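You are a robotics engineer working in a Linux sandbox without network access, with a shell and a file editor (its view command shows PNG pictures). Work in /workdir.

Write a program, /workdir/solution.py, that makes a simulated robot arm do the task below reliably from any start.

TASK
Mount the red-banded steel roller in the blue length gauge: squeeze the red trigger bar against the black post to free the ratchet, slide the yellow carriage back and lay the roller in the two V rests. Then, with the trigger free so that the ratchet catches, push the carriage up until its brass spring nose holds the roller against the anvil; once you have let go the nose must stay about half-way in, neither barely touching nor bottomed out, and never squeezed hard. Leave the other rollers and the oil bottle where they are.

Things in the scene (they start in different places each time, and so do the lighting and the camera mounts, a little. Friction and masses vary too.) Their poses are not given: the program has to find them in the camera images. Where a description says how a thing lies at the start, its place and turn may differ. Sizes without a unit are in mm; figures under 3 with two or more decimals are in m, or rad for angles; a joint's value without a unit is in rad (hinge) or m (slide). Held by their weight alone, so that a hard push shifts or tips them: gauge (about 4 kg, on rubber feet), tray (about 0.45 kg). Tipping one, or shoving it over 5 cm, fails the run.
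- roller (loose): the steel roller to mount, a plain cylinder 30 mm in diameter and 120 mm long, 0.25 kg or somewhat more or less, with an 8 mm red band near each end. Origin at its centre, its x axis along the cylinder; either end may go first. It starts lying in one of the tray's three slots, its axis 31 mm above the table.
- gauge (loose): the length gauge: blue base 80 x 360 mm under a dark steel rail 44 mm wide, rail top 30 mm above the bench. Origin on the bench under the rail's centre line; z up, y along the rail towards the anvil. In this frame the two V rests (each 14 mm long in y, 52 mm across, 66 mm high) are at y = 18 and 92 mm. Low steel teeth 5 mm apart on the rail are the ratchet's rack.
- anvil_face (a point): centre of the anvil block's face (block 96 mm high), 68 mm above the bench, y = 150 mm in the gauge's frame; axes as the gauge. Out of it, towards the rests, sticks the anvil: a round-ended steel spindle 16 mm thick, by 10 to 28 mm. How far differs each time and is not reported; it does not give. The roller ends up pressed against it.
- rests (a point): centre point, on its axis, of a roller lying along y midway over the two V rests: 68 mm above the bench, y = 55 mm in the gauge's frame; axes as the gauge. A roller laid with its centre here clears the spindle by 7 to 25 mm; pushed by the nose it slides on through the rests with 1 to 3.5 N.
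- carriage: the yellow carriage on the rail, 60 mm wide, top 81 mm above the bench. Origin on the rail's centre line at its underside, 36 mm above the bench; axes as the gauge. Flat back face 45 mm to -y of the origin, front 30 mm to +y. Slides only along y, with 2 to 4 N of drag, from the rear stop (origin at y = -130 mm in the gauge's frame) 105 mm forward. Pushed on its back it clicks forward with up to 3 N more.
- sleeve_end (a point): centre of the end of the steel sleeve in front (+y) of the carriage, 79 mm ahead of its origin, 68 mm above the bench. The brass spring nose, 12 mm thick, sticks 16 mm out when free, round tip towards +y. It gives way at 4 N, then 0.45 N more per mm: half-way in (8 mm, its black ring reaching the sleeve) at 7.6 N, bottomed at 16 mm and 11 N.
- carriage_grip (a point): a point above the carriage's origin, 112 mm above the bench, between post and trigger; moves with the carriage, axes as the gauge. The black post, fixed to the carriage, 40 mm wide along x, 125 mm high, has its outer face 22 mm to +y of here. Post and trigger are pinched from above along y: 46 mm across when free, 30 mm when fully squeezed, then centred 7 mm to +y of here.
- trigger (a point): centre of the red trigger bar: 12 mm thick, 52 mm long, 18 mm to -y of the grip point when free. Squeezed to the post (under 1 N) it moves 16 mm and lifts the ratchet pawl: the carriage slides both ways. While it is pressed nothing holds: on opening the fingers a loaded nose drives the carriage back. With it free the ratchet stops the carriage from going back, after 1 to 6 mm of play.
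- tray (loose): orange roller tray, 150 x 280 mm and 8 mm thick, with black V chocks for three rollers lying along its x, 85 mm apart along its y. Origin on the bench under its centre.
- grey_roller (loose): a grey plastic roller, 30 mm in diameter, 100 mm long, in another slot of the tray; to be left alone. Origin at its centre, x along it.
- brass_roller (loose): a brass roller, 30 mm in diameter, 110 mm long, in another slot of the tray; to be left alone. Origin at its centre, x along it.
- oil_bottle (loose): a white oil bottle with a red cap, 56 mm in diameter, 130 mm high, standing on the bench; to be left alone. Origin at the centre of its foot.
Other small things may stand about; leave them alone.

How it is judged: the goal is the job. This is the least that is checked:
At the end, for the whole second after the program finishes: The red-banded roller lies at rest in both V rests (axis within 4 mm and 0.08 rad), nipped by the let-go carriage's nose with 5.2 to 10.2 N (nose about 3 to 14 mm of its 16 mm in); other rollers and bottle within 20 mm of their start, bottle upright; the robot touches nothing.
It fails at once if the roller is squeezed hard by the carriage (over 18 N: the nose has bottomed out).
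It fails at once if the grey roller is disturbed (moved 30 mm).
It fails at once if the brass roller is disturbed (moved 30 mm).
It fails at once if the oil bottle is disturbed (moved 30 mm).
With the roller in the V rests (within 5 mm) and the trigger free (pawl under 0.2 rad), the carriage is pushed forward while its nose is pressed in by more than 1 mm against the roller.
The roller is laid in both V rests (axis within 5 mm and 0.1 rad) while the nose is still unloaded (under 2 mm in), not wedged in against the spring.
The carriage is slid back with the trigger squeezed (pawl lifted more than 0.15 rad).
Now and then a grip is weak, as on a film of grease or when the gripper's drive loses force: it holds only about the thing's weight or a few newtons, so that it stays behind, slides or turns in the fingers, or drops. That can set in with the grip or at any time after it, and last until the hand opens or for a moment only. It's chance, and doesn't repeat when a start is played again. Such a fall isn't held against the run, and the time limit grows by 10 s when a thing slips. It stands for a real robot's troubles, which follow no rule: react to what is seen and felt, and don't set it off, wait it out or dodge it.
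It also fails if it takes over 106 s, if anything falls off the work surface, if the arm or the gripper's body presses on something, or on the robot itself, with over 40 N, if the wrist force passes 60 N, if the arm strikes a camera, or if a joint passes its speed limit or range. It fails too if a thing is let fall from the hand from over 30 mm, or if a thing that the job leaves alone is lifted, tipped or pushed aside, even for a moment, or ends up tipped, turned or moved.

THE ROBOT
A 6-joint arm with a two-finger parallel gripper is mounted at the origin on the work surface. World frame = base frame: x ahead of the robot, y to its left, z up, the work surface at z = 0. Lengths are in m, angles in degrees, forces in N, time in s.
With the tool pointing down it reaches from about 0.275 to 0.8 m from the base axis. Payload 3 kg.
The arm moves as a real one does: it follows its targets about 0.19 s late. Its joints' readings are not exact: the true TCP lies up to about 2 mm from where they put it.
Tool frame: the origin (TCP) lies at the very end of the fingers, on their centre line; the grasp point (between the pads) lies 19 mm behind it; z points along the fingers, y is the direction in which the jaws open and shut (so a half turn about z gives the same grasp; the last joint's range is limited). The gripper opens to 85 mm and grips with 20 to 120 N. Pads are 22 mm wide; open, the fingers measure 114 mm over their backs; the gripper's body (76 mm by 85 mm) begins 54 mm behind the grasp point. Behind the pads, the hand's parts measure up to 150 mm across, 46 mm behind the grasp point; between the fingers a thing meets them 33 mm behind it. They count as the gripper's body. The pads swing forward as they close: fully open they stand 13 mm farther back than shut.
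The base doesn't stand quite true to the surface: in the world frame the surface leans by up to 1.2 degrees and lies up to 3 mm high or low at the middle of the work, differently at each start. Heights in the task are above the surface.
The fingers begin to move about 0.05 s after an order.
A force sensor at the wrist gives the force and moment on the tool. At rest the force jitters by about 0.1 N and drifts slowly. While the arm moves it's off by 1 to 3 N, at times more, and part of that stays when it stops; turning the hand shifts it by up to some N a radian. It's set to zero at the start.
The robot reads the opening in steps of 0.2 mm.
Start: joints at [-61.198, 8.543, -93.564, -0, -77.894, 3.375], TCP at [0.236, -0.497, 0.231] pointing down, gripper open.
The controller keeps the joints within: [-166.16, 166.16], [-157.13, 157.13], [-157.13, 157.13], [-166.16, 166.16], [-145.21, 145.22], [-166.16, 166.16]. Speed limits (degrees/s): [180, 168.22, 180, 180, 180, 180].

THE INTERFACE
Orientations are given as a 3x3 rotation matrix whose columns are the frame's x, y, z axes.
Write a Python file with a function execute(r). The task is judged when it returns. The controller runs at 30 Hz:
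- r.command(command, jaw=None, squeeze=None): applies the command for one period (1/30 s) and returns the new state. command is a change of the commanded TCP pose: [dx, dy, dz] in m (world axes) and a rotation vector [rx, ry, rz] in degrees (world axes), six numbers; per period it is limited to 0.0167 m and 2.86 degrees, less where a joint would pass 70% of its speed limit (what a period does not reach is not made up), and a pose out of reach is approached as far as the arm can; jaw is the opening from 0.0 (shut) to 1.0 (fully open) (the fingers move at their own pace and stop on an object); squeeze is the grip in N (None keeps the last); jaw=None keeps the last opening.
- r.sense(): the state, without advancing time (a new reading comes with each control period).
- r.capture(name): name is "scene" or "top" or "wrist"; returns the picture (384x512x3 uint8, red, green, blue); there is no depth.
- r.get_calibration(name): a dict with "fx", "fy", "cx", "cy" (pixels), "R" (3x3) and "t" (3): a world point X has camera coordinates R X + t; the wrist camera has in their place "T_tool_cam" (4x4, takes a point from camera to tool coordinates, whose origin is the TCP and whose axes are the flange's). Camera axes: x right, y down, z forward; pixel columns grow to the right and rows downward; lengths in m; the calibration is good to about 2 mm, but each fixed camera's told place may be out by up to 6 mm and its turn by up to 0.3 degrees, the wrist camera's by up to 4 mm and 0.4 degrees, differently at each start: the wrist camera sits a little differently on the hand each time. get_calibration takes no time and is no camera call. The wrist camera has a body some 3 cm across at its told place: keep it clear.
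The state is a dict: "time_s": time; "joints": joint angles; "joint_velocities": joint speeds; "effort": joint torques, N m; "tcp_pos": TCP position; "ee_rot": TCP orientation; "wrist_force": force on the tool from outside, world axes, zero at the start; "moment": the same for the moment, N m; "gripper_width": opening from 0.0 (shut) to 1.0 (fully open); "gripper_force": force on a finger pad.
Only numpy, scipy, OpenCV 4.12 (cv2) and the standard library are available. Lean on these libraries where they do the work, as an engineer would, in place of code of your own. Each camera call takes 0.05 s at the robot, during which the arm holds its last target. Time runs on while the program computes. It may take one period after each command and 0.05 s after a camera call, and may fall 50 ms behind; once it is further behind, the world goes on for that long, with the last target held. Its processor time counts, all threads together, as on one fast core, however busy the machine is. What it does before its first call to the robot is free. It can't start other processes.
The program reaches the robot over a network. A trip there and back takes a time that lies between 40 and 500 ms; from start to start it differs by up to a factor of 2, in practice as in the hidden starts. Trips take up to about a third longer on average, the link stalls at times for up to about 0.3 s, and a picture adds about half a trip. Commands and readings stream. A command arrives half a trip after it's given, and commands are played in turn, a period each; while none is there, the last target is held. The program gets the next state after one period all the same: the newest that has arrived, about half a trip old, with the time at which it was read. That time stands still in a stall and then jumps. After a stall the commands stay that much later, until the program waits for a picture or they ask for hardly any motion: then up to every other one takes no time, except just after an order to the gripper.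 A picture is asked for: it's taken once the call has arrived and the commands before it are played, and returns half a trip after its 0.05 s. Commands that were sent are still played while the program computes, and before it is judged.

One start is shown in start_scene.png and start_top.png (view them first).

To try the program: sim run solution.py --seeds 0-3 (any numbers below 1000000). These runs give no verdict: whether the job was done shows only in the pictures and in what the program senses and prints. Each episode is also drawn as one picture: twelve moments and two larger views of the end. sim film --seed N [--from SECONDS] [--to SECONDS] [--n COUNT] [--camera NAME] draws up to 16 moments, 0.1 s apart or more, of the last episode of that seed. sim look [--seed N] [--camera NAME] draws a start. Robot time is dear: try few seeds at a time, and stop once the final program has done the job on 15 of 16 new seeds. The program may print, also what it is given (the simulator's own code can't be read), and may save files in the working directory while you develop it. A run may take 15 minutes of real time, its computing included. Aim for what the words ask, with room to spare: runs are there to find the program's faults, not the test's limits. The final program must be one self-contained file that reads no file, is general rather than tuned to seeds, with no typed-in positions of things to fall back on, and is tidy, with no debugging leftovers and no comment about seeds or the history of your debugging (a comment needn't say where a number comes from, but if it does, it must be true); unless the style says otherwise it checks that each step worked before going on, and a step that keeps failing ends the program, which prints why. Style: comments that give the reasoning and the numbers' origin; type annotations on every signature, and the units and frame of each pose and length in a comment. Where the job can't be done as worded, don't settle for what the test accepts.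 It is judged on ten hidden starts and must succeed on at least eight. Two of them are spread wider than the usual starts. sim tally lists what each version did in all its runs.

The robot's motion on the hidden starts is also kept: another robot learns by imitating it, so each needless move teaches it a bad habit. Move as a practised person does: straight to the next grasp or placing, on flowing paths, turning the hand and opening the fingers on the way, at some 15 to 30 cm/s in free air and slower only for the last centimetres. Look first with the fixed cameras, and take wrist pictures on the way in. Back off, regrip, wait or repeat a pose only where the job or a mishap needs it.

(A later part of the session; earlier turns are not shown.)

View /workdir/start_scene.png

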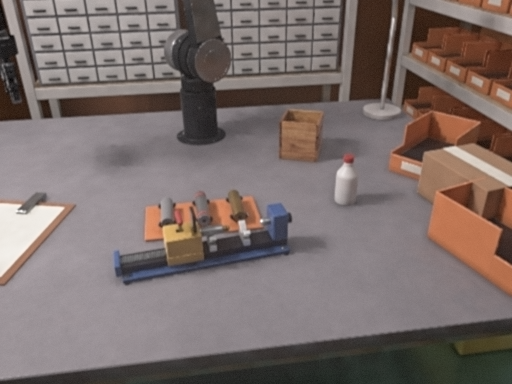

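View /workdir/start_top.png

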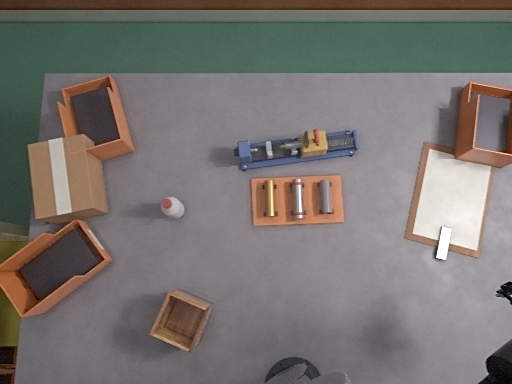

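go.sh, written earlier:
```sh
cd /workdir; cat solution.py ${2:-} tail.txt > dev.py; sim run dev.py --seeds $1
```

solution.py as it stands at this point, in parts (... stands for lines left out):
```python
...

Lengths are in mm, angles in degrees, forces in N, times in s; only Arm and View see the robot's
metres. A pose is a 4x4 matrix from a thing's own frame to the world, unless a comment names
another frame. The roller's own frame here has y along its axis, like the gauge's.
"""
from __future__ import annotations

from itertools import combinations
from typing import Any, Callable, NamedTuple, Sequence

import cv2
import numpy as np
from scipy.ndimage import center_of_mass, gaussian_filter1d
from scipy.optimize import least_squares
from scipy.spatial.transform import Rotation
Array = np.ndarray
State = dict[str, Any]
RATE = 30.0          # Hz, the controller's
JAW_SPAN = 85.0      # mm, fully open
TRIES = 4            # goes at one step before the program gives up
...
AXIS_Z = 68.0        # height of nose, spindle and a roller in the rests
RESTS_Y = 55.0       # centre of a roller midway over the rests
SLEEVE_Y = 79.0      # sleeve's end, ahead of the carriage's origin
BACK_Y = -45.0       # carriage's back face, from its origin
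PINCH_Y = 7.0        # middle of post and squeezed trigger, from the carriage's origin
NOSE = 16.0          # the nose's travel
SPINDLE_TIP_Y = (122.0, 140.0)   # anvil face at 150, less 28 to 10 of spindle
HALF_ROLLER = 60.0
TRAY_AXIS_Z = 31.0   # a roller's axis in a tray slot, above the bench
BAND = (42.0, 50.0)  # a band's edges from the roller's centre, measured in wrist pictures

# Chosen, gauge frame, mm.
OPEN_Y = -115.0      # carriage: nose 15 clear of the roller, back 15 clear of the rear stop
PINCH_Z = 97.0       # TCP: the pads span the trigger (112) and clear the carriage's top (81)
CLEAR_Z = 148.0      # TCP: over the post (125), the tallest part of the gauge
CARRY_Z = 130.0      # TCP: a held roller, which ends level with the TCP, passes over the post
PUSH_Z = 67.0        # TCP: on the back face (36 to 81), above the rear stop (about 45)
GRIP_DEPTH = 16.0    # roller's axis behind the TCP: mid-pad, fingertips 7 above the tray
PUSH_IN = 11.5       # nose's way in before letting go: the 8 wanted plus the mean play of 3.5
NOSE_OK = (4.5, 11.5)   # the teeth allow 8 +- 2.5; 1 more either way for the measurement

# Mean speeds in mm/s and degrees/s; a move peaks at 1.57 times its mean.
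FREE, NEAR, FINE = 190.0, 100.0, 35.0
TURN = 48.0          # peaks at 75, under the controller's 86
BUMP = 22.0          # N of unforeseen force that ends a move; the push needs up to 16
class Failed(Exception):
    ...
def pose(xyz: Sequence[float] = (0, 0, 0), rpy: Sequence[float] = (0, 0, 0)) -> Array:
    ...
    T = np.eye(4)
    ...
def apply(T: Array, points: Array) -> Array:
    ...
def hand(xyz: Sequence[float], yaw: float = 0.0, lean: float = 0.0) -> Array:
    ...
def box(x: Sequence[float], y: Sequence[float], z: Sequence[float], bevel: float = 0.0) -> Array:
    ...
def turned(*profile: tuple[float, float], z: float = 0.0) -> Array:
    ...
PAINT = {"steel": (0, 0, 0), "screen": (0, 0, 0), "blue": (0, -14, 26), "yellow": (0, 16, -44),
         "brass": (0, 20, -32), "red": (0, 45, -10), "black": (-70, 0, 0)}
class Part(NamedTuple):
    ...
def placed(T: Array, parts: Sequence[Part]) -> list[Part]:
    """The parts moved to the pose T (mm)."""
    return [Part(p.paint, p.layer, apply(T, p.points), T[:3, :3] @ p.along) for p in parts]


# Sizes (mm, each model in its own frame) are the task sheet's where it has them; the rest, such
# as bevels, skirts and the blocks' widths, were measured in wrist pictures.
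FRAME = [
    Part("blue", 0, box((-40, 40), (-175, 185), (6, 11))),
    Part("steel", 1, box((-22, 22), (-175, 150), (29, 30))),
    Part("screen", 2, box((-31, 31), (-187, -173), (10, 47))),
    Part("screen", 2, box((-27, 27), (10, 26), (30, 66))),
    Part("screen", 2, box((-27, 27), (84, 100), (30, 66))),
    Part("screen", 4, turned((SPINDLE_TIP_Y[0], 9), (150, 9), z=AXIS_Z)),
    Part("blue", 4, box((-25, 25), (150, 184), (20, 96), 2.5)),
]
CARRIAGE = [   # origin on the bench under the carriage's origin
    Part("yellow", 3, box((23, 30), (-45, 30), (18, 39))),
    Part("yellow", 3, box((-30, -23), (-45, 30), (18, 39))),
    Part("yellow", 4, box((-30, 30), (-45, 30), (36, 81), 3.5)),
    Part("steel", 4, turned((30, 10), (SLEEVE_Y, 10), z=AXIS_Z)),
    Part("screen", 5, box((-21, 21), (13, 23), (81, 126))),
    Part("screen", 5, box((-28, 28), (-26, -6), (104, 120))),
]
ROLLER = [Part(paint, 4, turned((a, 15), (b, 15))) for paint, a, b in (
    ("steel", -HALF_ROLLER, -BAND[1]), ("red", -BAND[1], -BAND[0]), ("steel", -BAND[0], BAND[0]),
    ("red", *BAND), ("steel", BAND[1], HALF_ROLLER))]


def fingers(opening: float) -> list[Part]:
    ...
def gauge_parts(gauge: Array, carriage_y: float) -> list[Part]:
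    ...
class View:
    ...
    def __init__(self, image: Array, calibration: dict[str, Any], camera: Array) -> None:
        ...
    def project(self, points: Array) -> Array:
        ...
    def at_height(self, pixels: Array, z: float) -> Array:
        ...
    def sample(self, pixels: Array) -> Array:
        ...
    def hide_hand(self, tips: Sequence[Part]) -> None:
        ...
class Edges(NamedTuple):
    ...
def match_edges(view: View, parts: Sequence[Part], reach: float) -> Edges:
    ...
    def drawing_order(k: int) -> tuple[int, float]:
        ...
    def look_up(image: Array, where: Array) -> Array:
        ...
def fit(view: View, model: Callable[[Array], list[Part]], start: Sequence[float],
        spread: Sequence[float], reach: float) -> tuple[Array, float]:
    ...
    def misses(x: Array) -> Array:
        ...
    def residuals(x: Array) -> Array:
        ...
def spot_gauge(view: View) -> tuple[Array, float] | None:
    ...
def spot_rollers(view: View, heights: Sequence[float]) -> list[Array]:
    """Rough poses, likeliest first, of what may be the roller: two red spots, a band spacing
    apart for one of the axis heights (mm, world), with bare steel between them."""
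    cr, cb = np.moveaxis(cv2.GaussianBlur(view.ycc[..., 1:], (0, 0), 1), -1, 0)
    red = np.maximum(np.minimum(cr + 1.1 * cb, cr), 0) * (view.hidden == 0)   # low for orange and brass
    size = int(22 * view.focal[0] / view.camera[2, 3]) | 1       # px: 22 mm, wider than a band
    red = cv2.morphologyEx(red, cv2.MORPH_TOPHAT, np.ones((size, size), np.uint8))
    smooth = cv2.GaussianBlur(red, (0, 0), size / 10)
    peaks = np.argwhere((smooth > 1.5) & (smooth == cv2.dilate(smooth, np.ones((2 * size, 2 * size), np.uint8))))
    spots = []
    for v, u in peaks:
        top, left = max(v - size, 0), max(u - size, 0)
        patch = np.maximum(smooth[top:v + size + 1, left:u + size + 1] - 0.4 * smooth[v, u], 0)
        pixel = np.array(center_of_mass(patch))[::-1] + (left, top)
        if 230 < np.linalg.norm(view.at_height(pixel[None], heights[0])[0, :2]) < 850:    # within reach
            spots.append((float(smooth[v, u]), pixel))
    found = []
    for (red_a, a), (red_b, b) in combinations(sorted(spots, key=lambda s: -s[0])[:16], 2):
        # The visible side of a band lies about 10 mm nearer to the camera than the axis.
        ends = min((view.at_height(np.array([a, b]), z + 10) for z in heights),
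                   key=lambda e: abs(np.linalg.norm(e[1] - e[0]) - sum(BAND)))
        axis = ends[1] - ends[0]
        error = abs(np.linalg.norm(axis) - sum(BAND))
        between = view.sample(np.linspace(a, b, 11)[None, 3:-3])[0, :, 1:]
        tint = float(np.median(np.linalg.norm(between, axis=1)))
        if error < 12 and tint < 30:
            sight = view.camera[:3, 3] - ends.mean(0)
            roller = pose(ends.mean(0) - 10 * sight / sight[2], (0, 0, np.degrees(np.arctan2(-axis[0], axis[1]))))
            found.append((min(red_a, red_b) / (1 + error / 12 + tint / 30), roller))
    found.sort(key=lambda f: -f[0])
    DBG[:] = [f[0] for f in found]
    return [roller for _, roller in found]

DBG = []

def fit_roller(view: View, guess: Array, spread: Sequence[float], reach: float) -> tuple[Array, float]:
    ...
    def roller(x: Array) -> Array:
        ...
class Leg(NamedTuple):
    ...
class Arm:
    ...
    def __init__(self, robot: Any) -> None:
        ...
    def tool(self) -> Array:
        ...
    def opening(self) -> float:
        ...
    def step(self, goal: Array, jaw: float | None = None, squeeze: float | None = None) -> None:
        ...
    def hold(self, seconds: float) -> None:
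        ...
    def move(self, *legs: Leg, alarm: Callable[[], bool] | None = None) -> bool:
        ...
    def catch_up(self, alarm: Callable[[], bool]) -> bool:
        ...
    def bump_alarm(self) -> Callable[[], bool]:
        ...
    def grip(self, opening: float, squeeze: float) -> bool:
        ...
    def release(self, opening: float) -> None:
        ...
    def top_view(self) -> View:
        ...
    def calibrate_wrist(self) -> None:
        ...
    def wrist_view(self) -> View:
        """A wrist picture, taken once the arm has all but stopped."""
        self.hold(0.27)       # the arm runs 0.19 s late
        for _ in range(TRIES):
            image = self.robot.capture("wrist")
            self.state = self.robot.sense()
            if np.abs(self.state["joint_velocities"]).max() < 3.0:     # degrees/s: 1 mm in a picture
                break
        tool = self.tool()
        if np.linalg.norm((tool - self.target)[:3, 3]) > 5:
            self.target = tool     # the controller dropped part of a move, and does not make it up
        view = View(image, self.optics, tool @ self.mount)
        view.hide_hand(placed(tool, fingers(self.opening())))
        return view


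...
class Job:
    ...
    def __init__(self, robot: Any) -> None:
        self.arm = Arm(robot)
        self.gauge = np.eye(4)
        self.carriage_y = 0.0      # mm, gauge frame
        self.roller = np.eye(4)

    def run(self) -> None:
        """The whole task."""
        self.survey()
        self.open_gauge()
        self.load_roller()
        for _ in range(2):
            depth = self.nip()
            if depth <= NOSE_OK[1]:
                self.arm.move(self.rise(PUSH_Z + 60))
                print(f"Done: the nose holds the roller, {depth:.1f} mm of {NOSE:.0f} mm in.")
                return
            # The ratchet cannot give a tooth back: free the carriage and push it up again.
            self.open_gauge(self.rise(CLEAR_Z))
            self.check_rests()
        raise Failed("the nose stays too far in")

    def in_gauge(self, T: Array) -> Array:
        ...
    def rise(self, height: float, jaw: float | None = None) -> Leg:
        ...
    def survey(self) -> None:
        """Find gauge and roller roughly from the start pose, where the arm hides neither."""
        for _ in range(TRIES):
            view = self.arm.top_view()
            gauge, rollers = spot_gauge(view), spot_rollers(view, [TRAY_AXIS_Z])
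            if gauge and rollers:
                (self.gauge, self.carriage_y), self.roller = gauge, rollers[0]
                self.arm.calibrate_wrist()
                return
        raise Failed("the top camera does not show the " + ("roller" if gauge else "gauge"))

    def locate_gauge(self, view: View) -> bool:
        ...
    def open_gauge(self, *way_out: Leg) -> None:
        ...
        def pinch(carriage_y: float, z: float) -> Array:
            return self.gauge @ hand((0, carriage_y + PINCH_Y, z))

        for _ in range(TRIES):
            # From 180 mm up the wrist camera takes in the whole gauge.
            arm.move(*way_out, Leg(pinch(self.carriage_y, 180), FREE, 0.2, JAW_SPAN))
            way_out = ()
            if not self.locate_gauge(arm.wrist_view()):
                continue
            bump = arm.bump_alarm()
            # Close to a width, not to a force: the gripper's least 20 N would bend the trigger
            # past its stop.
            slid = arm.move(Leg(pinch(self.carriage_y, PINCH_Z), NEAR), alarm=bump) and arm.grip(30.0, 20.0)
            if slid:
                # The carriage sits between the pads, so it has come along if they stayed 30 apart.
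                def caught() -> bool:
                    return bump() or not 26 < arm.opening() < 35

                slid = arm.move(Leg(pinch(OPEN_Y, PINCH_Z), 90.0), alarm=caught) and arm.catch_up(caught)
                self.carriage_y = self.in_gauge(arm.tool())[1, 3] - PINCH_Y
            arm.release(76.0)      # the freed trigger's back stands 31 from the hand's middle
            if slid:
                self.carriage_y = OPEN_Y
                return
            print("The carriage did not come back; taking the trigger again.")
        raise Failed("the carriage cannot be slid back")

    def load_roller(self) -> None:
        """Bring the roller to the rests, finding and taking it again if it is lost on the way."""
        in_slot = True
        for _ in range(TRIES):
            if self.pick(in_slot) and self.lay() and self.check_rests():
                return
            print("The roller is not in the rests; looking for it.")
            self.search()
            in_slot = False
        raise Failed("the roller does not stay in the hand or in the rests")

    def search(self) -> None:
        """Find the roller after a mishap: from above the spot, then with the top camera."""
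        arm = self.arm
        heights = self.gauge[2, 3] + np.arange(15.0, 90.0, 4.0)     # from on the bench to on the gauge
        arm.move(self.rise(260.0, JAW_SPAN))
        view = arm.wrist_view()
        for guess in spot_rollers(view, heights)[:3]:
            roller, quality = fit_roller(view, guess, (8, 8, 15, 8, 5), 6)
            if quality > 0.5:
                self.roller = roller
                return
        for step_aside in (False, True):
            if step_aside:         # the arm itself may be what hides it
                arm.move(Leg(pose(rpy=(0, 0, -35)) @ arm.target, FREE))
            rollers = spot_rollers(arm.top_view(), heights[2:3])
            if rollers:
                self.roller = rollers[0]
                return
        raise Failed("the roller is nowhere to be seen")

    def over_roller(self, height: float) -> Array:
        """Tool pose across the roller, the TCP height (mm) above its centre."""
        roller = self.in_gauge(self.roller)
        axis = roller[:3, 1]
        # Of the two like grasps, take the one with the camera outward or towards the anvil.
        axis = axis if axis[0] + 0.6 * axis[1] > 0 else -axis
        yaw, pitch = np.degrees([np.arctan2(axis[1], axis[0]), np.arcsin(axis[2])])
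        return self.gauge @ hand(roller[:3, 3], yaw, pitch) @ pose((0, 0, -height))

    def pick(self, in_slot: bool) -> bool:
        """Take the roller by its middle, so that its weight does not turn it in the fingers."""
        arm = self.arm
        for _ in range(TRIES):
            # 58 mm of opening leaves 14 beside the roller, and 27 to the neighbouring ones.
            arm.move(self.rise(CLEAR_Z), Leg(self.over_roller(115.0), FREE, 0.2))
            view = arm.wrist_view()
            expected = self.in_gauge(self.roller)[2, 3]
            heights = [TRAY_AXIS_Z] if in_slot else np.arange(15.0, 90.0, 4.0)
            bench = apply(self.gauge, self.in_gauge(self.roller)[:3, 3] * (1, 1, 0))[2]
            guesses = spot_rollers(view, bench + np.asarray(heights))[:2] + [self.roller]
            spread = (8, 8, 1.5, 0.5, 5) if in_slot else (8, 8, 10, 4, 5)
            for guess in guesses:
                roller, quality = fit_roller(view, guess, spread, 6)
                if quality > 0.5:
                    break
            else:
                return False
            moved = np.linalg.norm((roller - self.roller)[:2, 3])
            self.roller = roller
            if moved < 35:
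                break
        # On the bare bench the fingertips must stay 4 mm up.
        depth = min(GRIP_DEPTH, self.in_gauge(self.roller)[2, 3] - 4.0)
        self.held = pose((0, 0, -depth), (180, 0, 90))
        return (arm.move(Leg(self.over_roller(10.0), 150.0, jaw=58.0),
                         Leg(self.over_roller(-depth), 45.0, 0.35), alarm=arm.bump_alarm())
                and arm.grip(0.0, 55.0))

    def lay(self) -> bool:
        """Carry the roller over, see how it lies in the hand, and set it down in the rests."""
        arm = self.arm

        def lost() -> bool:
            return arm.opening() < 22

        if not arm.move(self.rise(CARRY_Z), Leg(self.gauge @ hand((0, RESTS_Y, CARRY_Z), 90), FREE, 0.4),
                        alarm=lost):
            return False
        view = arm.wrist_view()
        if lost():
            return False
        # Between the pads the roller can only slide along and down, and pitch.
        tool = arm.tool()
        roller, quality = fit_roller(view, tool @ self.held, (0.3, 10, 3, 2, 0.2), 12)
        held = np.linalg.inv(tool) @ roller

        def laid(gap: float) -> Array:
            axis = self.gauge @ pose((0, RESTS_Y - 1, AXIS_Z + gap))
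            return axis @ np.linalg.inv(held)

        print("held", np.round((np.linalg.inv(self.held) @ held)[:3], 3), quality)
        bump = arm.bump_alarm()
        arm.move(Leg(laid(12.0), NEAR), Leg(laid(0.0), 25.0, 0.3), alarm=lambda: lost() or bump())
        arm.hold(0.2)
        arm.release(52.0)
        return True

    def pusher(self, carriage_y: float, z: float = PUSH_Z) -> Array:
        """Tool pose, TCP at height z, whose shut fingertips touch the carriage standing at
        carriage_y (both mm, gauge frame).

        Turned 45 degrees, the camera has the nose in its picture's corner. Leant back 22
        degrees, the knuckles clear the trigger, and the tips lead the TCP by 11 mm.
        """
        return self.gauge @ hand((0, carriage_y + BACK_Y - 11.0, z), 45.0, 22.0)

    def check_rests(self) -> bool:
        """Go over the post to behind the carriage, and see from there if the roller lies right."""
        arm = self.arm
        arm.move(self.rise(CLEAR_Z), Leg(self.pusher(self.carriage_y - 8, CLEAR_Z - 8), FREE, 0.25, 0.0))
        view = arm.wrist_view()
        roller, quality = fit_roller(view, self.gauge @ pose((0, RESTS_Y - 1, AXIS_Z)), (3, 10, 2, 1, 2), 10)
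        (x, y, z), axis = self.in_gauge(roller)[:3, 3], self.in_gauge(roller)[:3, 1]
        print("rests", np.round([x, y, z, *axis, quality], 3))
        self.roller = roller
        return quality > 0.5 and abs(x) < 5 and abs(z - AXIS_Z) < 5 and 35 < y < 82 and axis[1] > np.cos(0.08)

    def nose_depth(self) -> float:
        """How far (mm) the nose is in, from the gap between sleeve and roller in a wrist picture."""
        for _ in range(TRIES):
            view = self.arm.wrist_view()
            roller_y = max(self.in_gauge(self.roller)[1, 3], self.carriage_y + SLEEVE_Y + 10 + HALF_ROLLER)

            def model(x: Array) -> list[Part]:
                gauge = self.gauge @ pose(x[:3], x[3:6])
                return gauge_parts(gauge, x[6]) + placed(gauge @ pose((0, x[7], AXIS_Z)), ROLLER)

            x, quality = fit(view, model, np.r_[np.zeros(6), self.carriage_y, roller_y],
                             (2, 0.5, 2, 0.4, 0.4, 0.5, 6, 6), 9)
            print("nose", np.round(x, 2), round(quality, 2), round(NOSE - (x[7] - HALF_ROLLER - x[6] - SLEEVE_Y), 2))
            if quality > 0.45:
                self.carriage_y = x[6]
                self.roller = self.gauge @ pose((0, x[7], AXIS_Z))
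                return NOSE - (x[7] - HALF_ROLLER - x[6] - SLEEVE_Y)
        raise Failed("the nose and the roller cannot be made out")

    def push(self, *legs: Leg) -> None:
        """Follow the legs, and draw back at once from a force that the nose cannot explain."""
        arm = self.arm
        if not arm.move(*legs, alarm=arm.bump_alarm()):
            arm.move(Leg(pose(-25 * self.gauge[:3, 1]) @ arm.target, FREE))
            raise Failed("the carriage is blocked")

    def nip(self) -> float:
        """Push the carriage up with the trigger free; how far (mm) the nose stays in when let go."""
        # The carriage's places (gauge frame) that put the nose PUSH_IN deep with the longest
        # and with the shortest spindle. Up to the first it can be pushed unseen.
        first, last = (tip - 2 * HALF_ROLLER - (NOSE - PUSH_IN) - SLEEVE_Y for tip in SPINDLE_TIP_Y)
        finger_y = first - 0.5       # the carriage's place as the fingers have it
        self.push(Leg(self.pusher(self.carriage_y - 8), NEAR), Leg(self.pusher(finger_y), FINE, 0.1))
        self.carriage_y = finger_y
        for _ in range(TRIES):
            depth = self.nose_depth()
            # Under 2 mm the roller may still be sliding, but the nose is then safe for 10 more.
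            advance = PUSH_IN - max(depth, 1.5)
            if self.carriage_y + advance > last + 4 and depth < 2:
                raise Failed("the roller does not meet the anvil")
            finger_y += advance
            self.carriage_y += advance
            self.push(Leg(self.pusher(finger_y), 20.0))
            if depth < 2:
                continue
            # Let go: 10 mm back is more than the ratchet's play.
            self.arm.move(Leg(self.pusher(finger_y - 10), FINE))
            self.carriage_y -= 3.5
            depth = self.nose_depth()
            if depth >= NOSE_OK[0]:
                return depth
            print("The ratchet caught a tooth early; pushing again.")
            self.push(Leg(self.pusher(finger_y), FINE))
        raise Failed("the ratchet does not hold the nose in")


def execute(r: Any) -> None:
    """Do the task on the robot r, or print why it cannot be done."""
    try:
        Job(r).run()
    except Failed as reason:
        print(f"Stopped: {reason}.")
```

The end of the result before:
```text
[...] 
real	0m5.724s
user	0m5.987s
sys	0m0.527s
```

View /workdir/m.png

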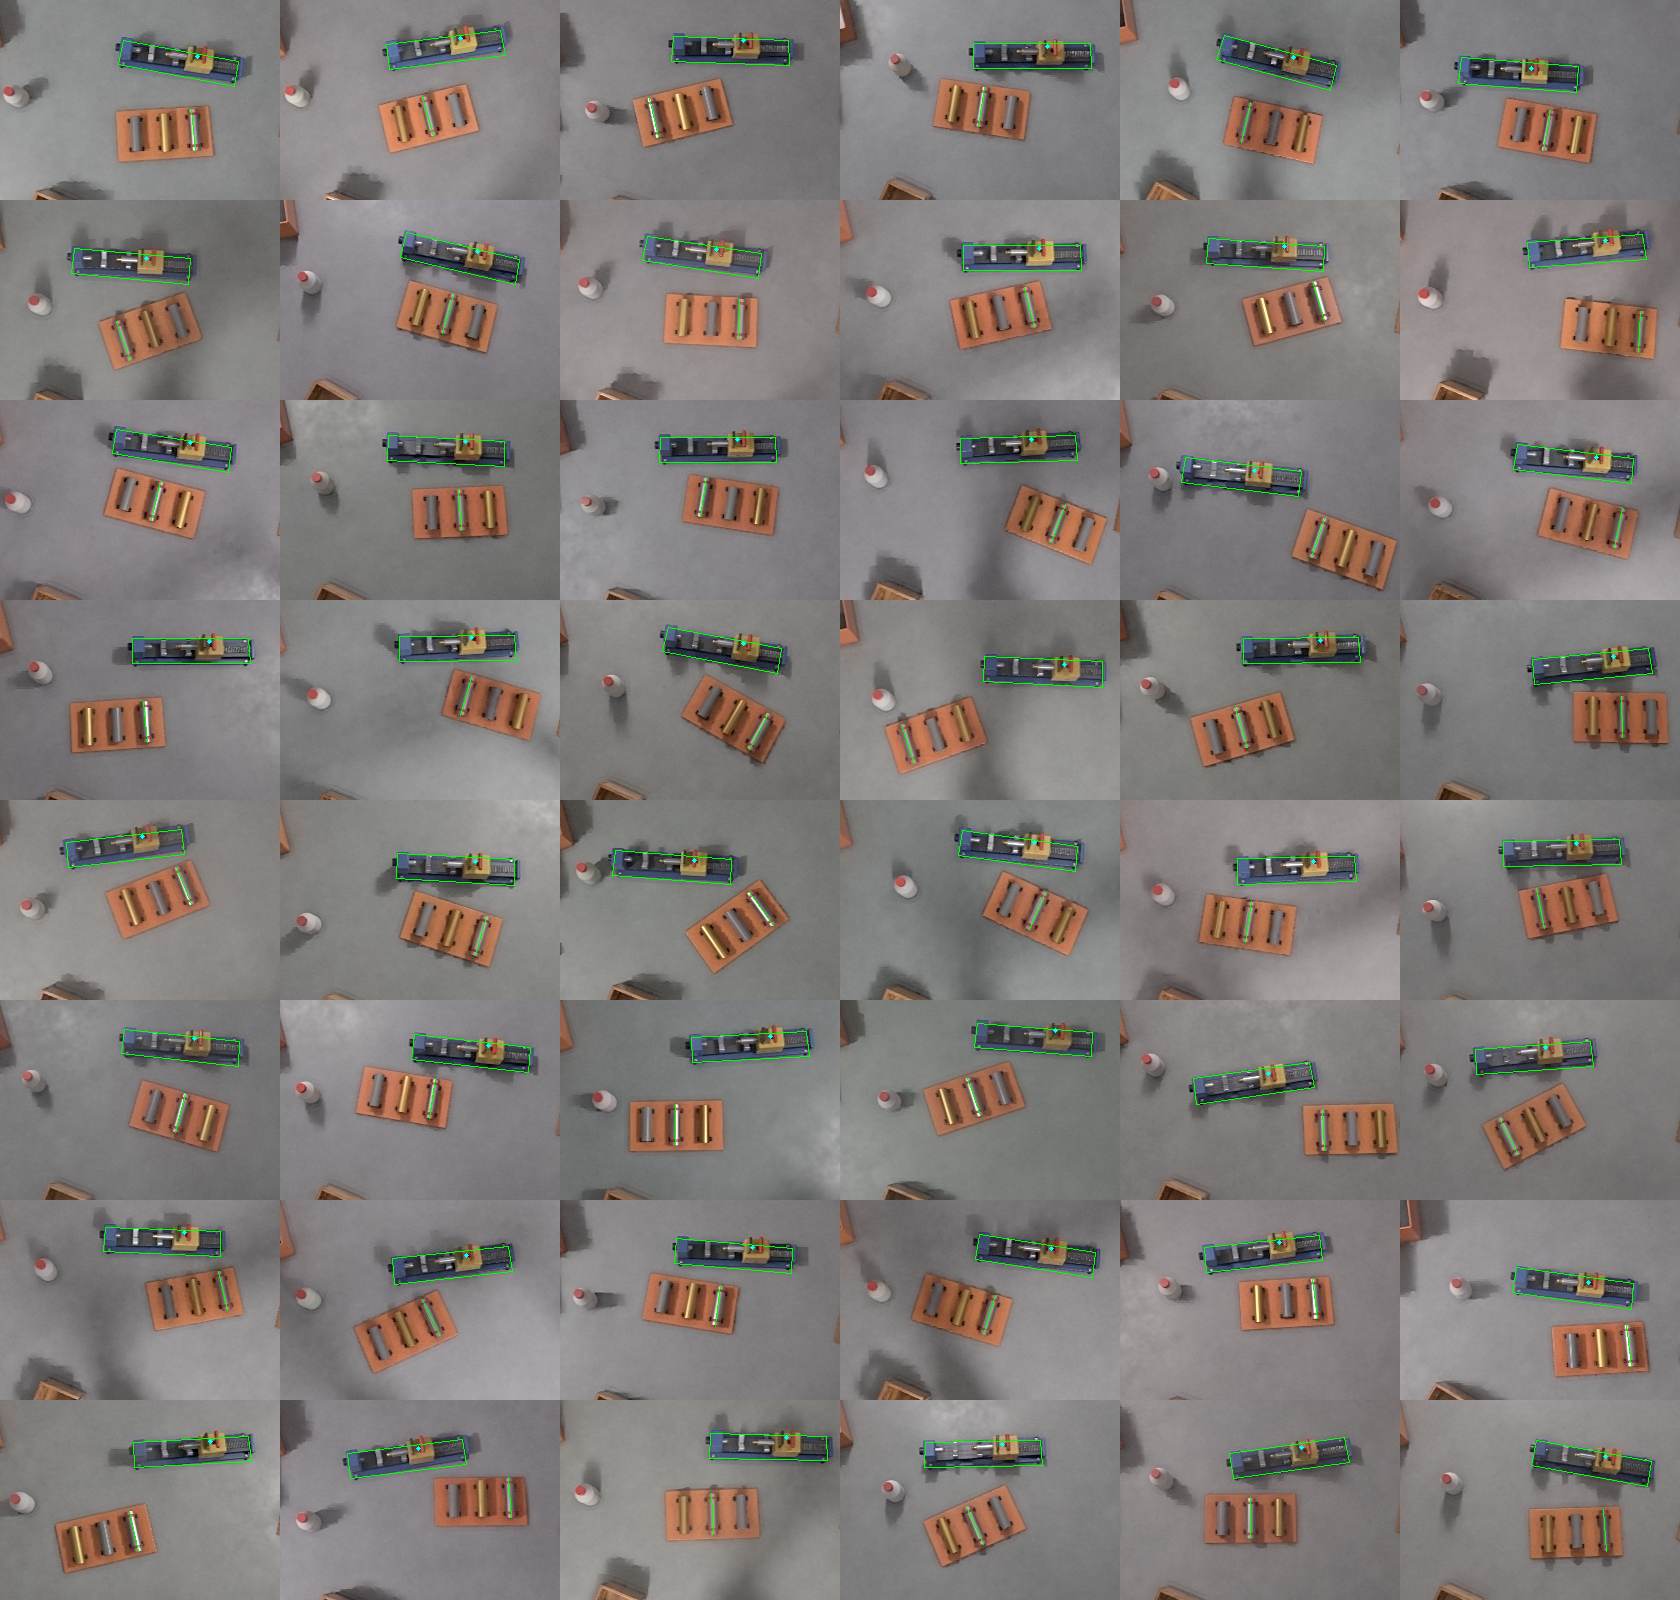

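```bash
cd /workdir; python3 - <<'E'
s=open('/workdir/solution.py').read()
s=s.replace('''    found.sort(key=lambda f: -f[0])
    DBG[:] = [f[0] for f in found]
    return [roller for _, roller in found]

DBG = []
''','''    # In top pictures the roller scores over 4, chance pairs of spots up to about 2.
    return [roller for score, roller in sorted(found, key=lambda f: -f[0]) if score > 2.3]

''')
s=s.replace('''CARRY_Z = 130.0      # TCP: a held roller, which ends level with the TCP, passes over the post''','''CARRY_Z = 140.0      # TCP: a held roller, its underside level with the TCP, clears the bottle (130)''')
s=s.replace('''TRAY_AXIS_Z = 31.0   # a roller's axis in a tray slot, above the bench
''','''TRAY_AXIS_Z = 31.0   # a roller's axis in a tray slot, above the bench
SLOT_PITCH = 85.0    # between the tray's slots
''')
s=s.replace('''PUSH_IN = 11.5 ''','''TIP_LEAD = 10.0      # pushing fingertips ahead of the TCP, measured in wrist pictures
PUSH_LAG = 1.7       # how far the arm stops short of its target when it pushes, as read from it
PUSH_IN = 11.5 ''')
s=s.replace("< 3.0:     # degrees/s: 1 mm in a picture","< 1.5:     # degrees/s: 1 mm in a picture's 0.05 s")
s=s.replace("[:3, 3]) > 5:\n            self.target = tool ","[:3, 3]) > 10:\n            self.target = tool ")
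s=s.replace("Leg(pinch(OPEN_Y, PINCH_Z), 90.0)","Leg(pinch(OPEN_Y, PINCH_Z), 75.0)")
s=s.replace('''        self.roller = np.eye(4)

''','''        self.roller = np.eye(4)
        self.neighbours: list[Array] = []     # poses of the two rollers to be left alone

''')
s=s.replace('''                self.arm.move(self.rise(PUSH_Z + 60))
''','')
s=s.replace('''                self.arm.calibrate_wrist()
''','''                # A slot to the side exists if the tray's orange goes on for half a pitch past it.
                for slot in (-2, -1, 1, 2):
                    past = apply(self.roller, np.array([[SLOT_PITCH * (slot + 0.5 * np.sign(slot)), 0, -23]]))
                    if view.sample(view.project(past)[None])[0, 0, 1] > 14:
                        self.neighbours.append(self.roller @ pose((SLOT_PITCH * slot, 0, 0)))
                self.arm.calibrate_wrist()
''')
a=s.index('    def load_roller'); b=s.index('def execute')
s=s[:a]+'''    def load_roller(self) -> None:
        """Bring the roller to the rests, finding and taking it again if it is lost on the way."""
        strayed = False
        for _ in range(TRIES + 1):
            if not self.sight_roller(strayed):
                self.search()
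            elif self.seated() or self.lay(self.pick(strayed)):
                if self.check_rests():
                    return
                print("The roller does not lie right in the rests.")
            else:
                print("The roller slipped from the fingers.")
            strayed = True
        raise Failed("the roller does not stay in the hand or in the rests")

    def seated(self) -> bool:
        """Whether the roller, as last seen, lies in both rests."""
        (x, y, z), axis = self.in_gauge(self.roller)[:3, 3], self.in_gauge(self.roller)[:3, 1]
        # Its ends must reach past the rests' middles, at y = 18 and 92.
        return abs(x) < 5 and abs(z - AXIS_Z) < 5 and 32 < y < 82 and abs(axis[1]) > np.cos(0.08)

    def roller_in(self, view: View, strayed: bool) -> Array | None:
        """The roller's pose in a wrist picture; one that has strayed may lie aslant, on anything."""
        bench = apply(self.gauge, self.in_gauge(self.roller)[:3, 3] * (1, 1, 0))[2]
        heights = bench + (np.arange(15.0, 100.0, 4.0) if strayed else np.array([TRAY_AXIS_Z]))
        spread = (8, 8, 10, 6, 5) if strayed else (8, 8, 1.5, 0.5, 5)
        for guess in spot_rollers(view, heights)[:3]:
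            roller, quality = fit_roller(view, guess, spread, 8)
            if quality > 0.55:
                return roller
        return None

    def sight_roller(self, strayed: bool) -> bool:
        """Go over the roller and fix its pose; False if it is not in the wrist camera's view."""
        arm = self.arm
        for _ in range(TRIES):
            over = self.in_gauge(self.grasp(0.0, 0.0))
            height = max(CLEAR_Z, over[2, 3] + 100)     # near enough for 1 mm, both bands in view
            over = hand((*over[:2, 3], height), np.degrees(np.arctan2(over[1, 0], over[0, 0])))
            arm.move(self.rise(CLEAR_Z, 76.0), Leg(self.gauge @ over, FREE, 0.2))
            roller = self.roller_in(arm.wrist_view(), strayed)
            if roller is None:
                return False
            # A strayed roller may still be rolling: it must be seen twice in one place.
            moved = np.linalg.norm((roller - self.roller)[:2, 3])
            self.roller = roller
            if not strayed or moved < 3:
                return True
        return False

    def search(self) -> None:
        """Find the roller roughly after a fall: from high over the spot, then with the top camera."""
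        arm = self.arm
        arm.move(self.rise(280.0))
        roller = self.roller_in(arm.wrist_view(), True)
        for turn in (0, -35):      # degrees about the base: the arm itself may be what hides it
            if roller is None:
                arm.move(Leg(pose(rpy=(0, 0, turn)) @ arm.target, FREE))
                roller = next(iter(spot_rollers(arm.top_view(), [20.0])), None)
        if roller is None:
            raise Failed("the roller is nowhere to be seen")
        self.roller = roller

    def grasp(self, along: float, depth: float) -> Array:
        """Tool pose across the roller, along (mm) from its centre, the TCP depth (mm) past its axis."""
        roller = self.in_gauge(self.roller)
        axis = roller[:3, 1]
        # Of the two like grasps, take the one with the camera outward or towards the anvil.
        axis = axis if axis[0] + 0.6 * axis[1] > 0 else -axis
        yaw, pitch = np.degrees([np.arctan2(axis[1], axis[0]), np.arcsin(axis[2])])
        return self.gauge @ hand(roller[:3, 3], yaw, pitch) @ pose((along, 0, depth))

    def room(self, tool: Array, opening: float) -> float:
        """Clearance (mm) of the fingers, opening (mm) apart, from the gauge and the other rollers."""
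        side = opening / 2 + np.array([0.0, 6.5])
        tips = np.vstack([box((-11, 0, 11), s * side, (-3, -12)) for s in (-1, 1)]
                         + [box((-7, 7), (s * (side[0] + 13.5),), (-12, -25, -40)) for s in (-1, 1)])
        points = apply(tool, tips)
        gaps = []
        for part in FRAME + placed(pose((0, self.carriage_y, 0)), CARRIAGE):
            # Each part counts as its bounding box, standing on the bench.
            local = apply(np.linalg.inv(self.gauge), points)
            low, high = part.points.min(0) * (1, 1, 0), part.points.max(0)
            gaps.append(np.maximum(low - local, local - high).max(1).min())
        for other in self.neighbours:
            x, y, z = apply(np.linalg.inv(other), points).T
            gaps.append(np.maximum(np.hypot(x, np.maximum(z, 0)) - 15, np.abs(y) - 55).min())
        return float(min(gaps))

    def pick(self, strayed: bool) -> Array | None:
        """Grip the roller; its pose in the tool frame, or None if the fingers closed on nothing."""
        arm = self.arm
        # By its middle, so that its weight does not turn it. 58 mm of opening leaves 14 on each
        # side of it, and 27 from the fingers' backs to the next rollers.
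        along, depth, opening = 0.0, GRIP_DEPTH, 58.0
        if strayed:
            deepest = min(GRIP_DEPTH, self.in_gauge(self.roller)[2, 3] - 5.0)    # tips off the bench
            options = product((0.0, -12.0, 12.0, -24.0, 24.0, -36.0, 36.0), (deepest, 6.0), (50.0, 38.0))
            along, depth, opening = max(options, key=lambda o: min(self.room(self.grasp(*o[:2]), o[2]), 5.0))
            if self.room(self.grasp(along, depth), opening) < -1:
                raise Failed("the roller has fallen where the fingers cannot get round it")
        if not arm.move(Leg(self.grasp(along, depth - 26), 140.0, jaw=opening),
                        Leg(self.grasp(along, depth), 20.0 if strayed else 45.0, 0.35), alarm=arm.bump_alarm()):
            return None
        # 30 N holds some fifteen times its weight, yet lets it slide if it is set down early.
        return pose((-along, 0, -depth), (180, 0, 90)) if arm.grip(0.0, 30.0) else None

    def in_hand(self, view: View, held: Array) -> Array | None:
        """The gripped roller's pose in the tool frame, starting from held; None if not made out.

        Between the pads it can only slide along, sink and pitch; the palm stops it at 30 degrees.
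        """
        tool, best, best_quality = self.arm.tool(), None, 0.5
        for slide, pitch in product((0, -15, 15, -30, 30), (0, -12, 12, -24, 24)):
            guess = tool @ held @ pose((0, slide, 0), (pitch, 0, 0))
            roller, quality = fit_roller(view, guess, (0.5, 8, 4, 4, 0.3), 14)
            found = np.linalg.inv(tool) @ roller
            if quality > best_quality:
                best, best_quality = found, quality
                if slide == pitch == 0 and np.abs(apply(found, ENDS) - apply(held, ENDS)).max() < 5:
                    break      # it has not slipped
        print("held", None if best is None else np.round((np.linalg.inv(held) @ best)[:3, 1::2].T, 2).tolist(), best_quality)
        return best

    def lay(self, held: Array | None) -> bool:
        """Carry the roller, at held in the tool frame, to the rests; False if it is lost on the way."""
        arm = self.arm
        if held is None:
            return False

        def lost() -> bool:
            """With nothing between them the fingers run shut; the roller is sought under that spot."""
            if arm.opening() > 24:
                return False
            spot = (arm.tool() @ held)[:2, 3]
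            if np.linalg.norm(spot - self.roller[:2, 3]) > 30:
                self.roller[:2, 3] = spot
            return True

        over = self.gauge @ hand((0, RESTS_Y, CARRY_Z), 90)
        if not arm.move(self.rise(CARRY_Z), Leg(over, FREE, 0.3), alarm=lost):
            return False
        seen = self.in_hand(arm.wrist_view(), held)
        if lost():
            return False
        # Aim 1 mm short of midway: the spindle is nearer than the nose.
        goal = pose((0, RESTS_Y - 1, AXIS_Z)) @ np.linalg.inv(held if seen is None else seen)
        if seen is None or abs(goal[1, 3] - RESTS_Y) > 16:
            # Gripped off its middle, or who knows how: the pads must stay above the rests (66).
            goal[2, 3] = max(goal[2, 3], 70.0)
        bump = arm.bump_alarm()
        arm.move(Leg(self.gauge @ pose((0, 0, 12)) @ goal, 110.0), Leg(self.gauge @ goal, 25.0, 0.3), alarm=bump)
        arm.hold(0.2)
        arm.release(52.0)
        return True

    def pusher(self, carriage_y: float, z: float = PUSH_Z) -> Array:
        """Tool pose, TCP at height z, whose shut fingertips touch the carriage standing at
        carriage_y (both mm, gauge frame).

        Turned 45 degrees, the camera has the nose in its picture's corner; leant back 22
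        degrees, the knuckles clear the trigger.
        """
        return self.gauge @ hand((0, carriage_y + BACK_Y - TIP_LEAD, z), 45.0, 22.0)

    def check_rests(self) -> bool:
        """Go over the post to behind the carriage, and see from there if the roller is seated."""
        arm = self.arm
        arm.move(self.rise(CLEAR_Z), Leg(self.pusher(self.carriage_y - 10, CLEAR_Z - 8), FREE, 0.25, 0.0))
        view = arm.wrist_view()
        for y in (RESTS_Y, RESTS_Y + 15, RESTS_Y - 15):
            self.roller, quality = fit_roller(view, self.gauge @ pose((0, y, AXIS_Z)), (3, 10, 3, 2, 2), 10)
            print("rests", np.round([*self.in_gauge(self.roller)[:3, 3], *self.in_gauge(self.roller)[:3, 1], quality], 3))
            if quality > 0.7:
                return self.seated()
        return False

    def nose_depth(self) -> float:
        """How far (mm) the nose is in, from the gap between sleeve and roller in a wrist picture."""
        def model(x: Array) -> list[Part]:
            gauge = self.gauge @ pose(x[:3], x[3:6])
            return gauge_parts(gauge, x[6]) + placed(gauge @ pose((0, x[7], AXIS_Z)), ROLLER)

        touching = SLEEVE_Y + NOSE + HALF_ROLLER      # roller's centre from the carriage's origin
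        view = self.arm.wrist_view()
        for guess in (6.0, 0.0, 12.0):
            start = np.r_[np.zeros(6), self.carriage_y, self.carriage_y + touching - guess]
            x, quality = fit(view, model, start, (2, 0.5, 2, 0.4, 0.4, 0.5, 6, 6), 9)
            # The roller's few edges count little in that quality, so they are judged by themselves.
            roller = self.gauge @ pose(x[:3], x[3:6]) @ pose((0, x[7], AXIS_Z))
            bands = fit_roller(view, roller, (0.01,) * 5, 2)[1]
            print("nose", np.round(x, 2), round(quality, 2), round(bands, 2), round(touching - (x[7] - x[6]), 2))
            if min(quality, bands) > 0.5:
                self.carriage_y = x[6]
                return touching - (x[7] - x[6])
        raise Failed("the nose and the roller cannot be made out")

    def push(self, *legs: Leg) -> None:
        """Follow the legs, and draw back at once from a force that the nose cannot explain."""
        arm = self.arm
        if not arm.move(*legs, alarm=arm.bump_alarm()):
            arm.move(Leg(pose(-25 * self.gauge[:3, 1]) @ arm.target, FREE))
            raise Failed("the carriage is blocked")
        arm.hold(0.1)

    def push_in(self, depth: float) -> None:
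        """With the fingers on the carriage, push on until the nose is depth (mm) in."""
        for _ in range(TRIES):
            now = self.nose_depth()
            # Under 2 mm the roller may still be sliding; the nose then takes a safe step.
            advance = depth - max(now, 1.5)
            if now < 2 and self.carriage_y > SPINDLE_TIP_Y[1] - 2 * HALF_ROLLER - NOSE - SLEEVE_Y + 6:
                break      # 6 mm past where even the shortest spindle would have stopped it
            if advance > 0.5:
                finger_y = self.in_gauge(self.arm.tool())[1, 3] - BACK_Y + TIP_LEAD
                self.push(Leg(self.pusher(finger_y + advance + PUSH_LAG), 22.0))
                self.carriage_y += advance
            if now >= 2:
                return
        raise Failed("the roller does not meet the anvil")

    def nip(self) -> float:
        """Push the carriage up with the trigger free; how far (mm) the nose stays in when let go."""
        # Unseen, the carriage may go as far as puts the nose PUSH_IN deep with the longest spindle.
        unseen = SPINDLE_TIP_Y[0] - 2 * HALF_ROLLER - (NOSE - PUSH_IN) - SLEEVE_Y
        for extra in (0.0, 1.0):
            stop = max(unseen, self.carriage_y + 3)
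            self.push(Leg(self.pusher(self.carriage_y - 8), NEAR), Leg(self.pusher(stop), FINE, 0.1))
            self.carriage_y = stop
            self.push_in(PUSH_IN + extra)
            # Let go. The arm's joints stick for some 6 mm on turning back and the carriage follows
            # for up to 6, so the hand draws well back before it rises.
            self.arm.move(Leg(self.pusher(self.carriage_y - 24), 50.0),
                          Leg(self.pusher(self.carriage_y - 24, PUSH_Z + 35), NEAR, 0.15))
            self.carriage_y -= 3.5
            self.arm.hold(0.1)
            depth = self.nose_depth()
            if depth >= NOSE_OK[0]:
                return depth
            print("The ratchet caught a tooth early; pushing again.")
        raise Failed("the ratchet does not hold the nose in")


'''+s[b:]
s=s.replace("from itertools import combinations","from itertools import combinations, product")
s=s.replace('''("steel", BAND[1], HALF_ROLLER))]
''','''("steel", BAND[1], HALF_ROLLER))]
ENDS = np.array([[0, -HALF_ROLLER, 0], [0, HALF_ROLLER, 0]])     # of the roller's axis
''')
open('/workdir/solution.py','w').write(s)
s=open('tail.txt').read()
s=s.replace("'survey locate_gauge open_gauge pick lay","'survey locate_gauge open_gauge sight_roller lay").replace("in('pick','search')","in('sight_roller','search')").replace("*1000); L['id']","*1000,len(self.neighbours)); L['id']")
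open('tail.txt','w').write(s)
s=open('side.txt').read()
s=s.replace("self.in_gauge(self.roller)[1,3]]","self.carriage_y+147]")
open('side.txt','w').write(s)
E
for s in 3-4 115 127 138; do bash go.sh $s side.txt; done
```

```text
seed 3: ran (27.1 s, 0.85 s of it while the program computed)
  peaks (forces smoothed over 0.04 s; joint_speed as a share of its limit): {'wrist_N': 14.14, 'joint_speed': 0.59}
  printed:
    cam [-0.3  -0.68  4.4 ] 2
    [0.6] survey None
    [4.4] locate_gauge True [656.71 -62.15  -3.43] [ 0.5  -0.58  1.79] -39.0
    [7.5] open_gauge None
    [10.1] sight_roller True [-161.01  158.56   29.59]
    held [[-0.0, 1.0, 0.03], [-0.09, 1.56, -1.63]] 0.5486111111111112
    [16.0] lay True
    rests [ 1.08 53.55 68.77 -0.01  1.   -0.    0.97]
    [18.2] check_rests True
    nose [  1.51  -0.16  -1.33  -0.33  -0.22   0.05 -83.18  67.75] 0.96 0.93 4.07
    nose [  0.96  -0.08  -1.18  -0.25  -0.22   0.1  -81.79  67.47] 0.94 0.93 5.74
    [23.0] nip 5.737798411925553
    Done: the nose holds the roller, 5.7 mm of 16 mm in.
    SIDE [  0.28   0.06  -0.1   -0.09  -0.2   -0.05 -82.27  65.58] 0.9477911646586346 7.149763227204602
    id 661_-71
seed 4: ran (29.4 s, 0.82 s of it while the program computed)
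  peaks (forces smoothed over 0.04 s; joint_speed as a share of its limit): {'wrist_N': 13.71, 'joint_speed': 0.58}
  printed:
    cam [-0.8  -0.66 -0.32] 2
    [0.7] survey None
    [5.0] locate_gauge True [673.48  36.89  -1.25] [-0.54  0.89 -6.5 ] -42.1
    [8.4] open_gauge None
    [10.8] sight_roller True [-214.09   59.51   32.64]
    held [[-0.0, 1.0, 0.0], [0.0, 1.88, -2.78]] 0.7938144329896907
    [16.6] lay True
    rests [ 0.54 55.2  69.37 -0.    1.    0.    0.95]
    [18.9] check_rests True
    nose [  1.02  -0.15  -0.77  -0.23   0.03  -0.07 -81.94  73.99] 0.95 0.96 -0.94
    nose [  1.1   -0.22  -0.69  -0.22   0.04  -0.07 -72.03  73.94] 0.94 0.96 9.03
    nose [  0.4   -0.03  -0.83  -0.02   0.01  -0.03 -73.2   73.5 ] 0.94 0.98 8.3
    [25.3] nip 8.30063647575156
    Done: the nose holds the roller, 8.3 mm of 16 mm in.
    SIDE [  0.05  -1.37   0.03   0.43   0.08  -0.26 -72.72  73.6 ] 0.8592375366568915 8.677142669875295
    id 666_36
seed 3 drawn, picture: /workdir/pics/film_13_3.png
seed 4 drawn, picture: /workdir/pics/film_13_4.png
2 run
seed 115: ran (27.72 s, 0.47 s of it while the program computed)
  peaks (forces smoothed over 0.04 s; joint_speed as a share of its limit): {'wrist_N': 14.73, 'joint_speed': 0.59}
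  printed:
    cam [-1.34 -0.31 -1.5 ] 2
    [0.7] survey None
    [4.3] locate_gauge True [614.75 -78.81  -2.03] [-0.29  0.44  5.82] -54.5
    [7.3] open_gauge None
    [9.2] sight_roller True [-169.41  -60.84   30.8 ]
    held [[-0.0, 1.0, 0.01], [-0.11, 1.75, -0.87]] 0.8953488372093024
    [15.2] lay True
    rests [ 0.5  57.81 69.1  -0.01  1.    0.01  0.97]
    [17.5] check_rests True
    nose [  0.34   0.02  -0.9   -0.26   0.2    0.04 -82.68  70.79] 0.95 0.98 1.53
    nose [  0.41  -0.06  -0.92  -0.23   0.2    0.03 -74.    70.78] 0.92 0.97 10.23
    nose [  0.16  -0.09  -0.69  -0.15   0.12   0.07 -76.69  70.92] 0.91 1.0 7.39
    [23.6] nip 7.38703826952937
    Done: the nose holds the roller, 7.4 mm of 16 mm in.
    SIDE [ -0.16  -0.47  -0.13   0.14   0.04  -0.03 -77.03  69.17] 0.9325236167341431 8.79829200291259
    id 613_-84
seed 115 drawn, picture: /workdir/pics/film_14_115.png
1 run
seed 127: ran (39.77 s, 0.97 s of it while the program computed)
  peaks (forces smoothed over 0.04 s; joint_speed as a share of its limit): {'wrist_N': 14.08, 'joint_speed': 0.59}
  printed:
    cam [1.27 0.61 0.86] 2
    [0.5] survey None
    [4.9] locate_gauge True [682.41  82.29  -2.44] [ 0.21 -0.46  7.38] -33.2
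    [8.0] open_gauge None
    [10.5] sight_roller True [-240.51  109.86   30.32]
    held [[-0.0, 1.0, 0.03], [-0.04, 1.28, -2.05]] 0.9058823529411765
    [15.7] lay True
    rests [-0.81 54.07 68.98 -0.01  1.   -0.    0.99]
    [17.9] check_rests True
    nose [  0.29  -0.06  -1.22  -0.36   0.18   0.21 -82.16  72.3 ] 0.95 0.97 0.54
    nose [  0.36  -0.06  -1.23  -0.31   0.26   0.2  -72.03  72.33] 0.94 0.97 10.64
    nose [ -0.16  -0.01  -1.04  -0.23   0.14   0.22 -70.87  72.31] 0.91 0.98 11.83
    [23.6] nip 11.826302665023547
    [25.8] locate_gauge True [681.72  83.44  -2.89] [ 0.21 -0.36  7.47] -72.4
    [28.5] open_gauge None
    rests [-1.92 67.39 70.06 -0.01  1.   -0.01  0.97]
    [30.3] check_rests True
    nose [  0.83  -0.2   -0.6   -0.32   0.1    0.11 -81.93  71.08] 0.96 0.97 2.0
    nose [  0.93  -0.28  -0.89  -0.31   0.12   0.12 -72.45  71.39] 0.92 0.95 11.15
    nose [  0.37  -0.2   -0.75  -0.32   0.03   0.14 -77.62  71.27] 0.91 0.98 6.11
    [35.8] nip 6.114002224407841
    Done: the nose holds the roller, 6.1 mm of 16 mm in.
    SIDE [  0.61  -1.09   0.11   0.11  -0.    -0.08 -77.3   70.23] 0.9304589707927677 7.466348038744428
    id 683_83
seed 127 drawn, picture: /workdir/pics/film_15_127.png
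1 run
seed 138: ran (26.34 s, 0.41 s of it while the program computed)
  peaks (forces smoothed over 0.04 s; joint_speed as a share of its limit): {'wrist_N': 13.62, 'joint_speed': 0.58}
  printed:
    cam [-1.56  4.19  2.66] 2
    [0.5] survey None
    [4.3] locate_gauge True [658.79 -31.33  -3.94] [-0.1   0.41  7.72] -30.2
    [7.5] open_gauge None
    [10.0] sight_roller True [-170.63  150.91   31.54]
    held [[0.0, 1.0, 0.01], [0.03, 1.32, -2.57]] 0.5492957746478874
    [15.8] lay True
    rests [ 0.53 54.33 68.97 -0.01  1.    0.01  0.95]
    [17.9] check_rests True
    nose [  0.64  -0.19  -0.29  -0.22   0.35   0.15 -83.76  63.7 ] 0.97 0.99 7.54
    nose [  0.1   -0.13  -0.25  -0.13   0.31   0.18 -81.04  63.97] 0.95 0.98 10.0
    [22.4] nip 9.998073014138981
    Done: the nose holds the roller, 10.0 mm of 16 mm in.
    SIDE [  0.12  -0.25   0.28   0.08   0.04  -0.06 -82.08  62.27] 0.9318518518518518 10.653413166557229
    id 664_-37
seed 138 drawn, picture: /workdir/pics/film_16_138.png
1 run
```

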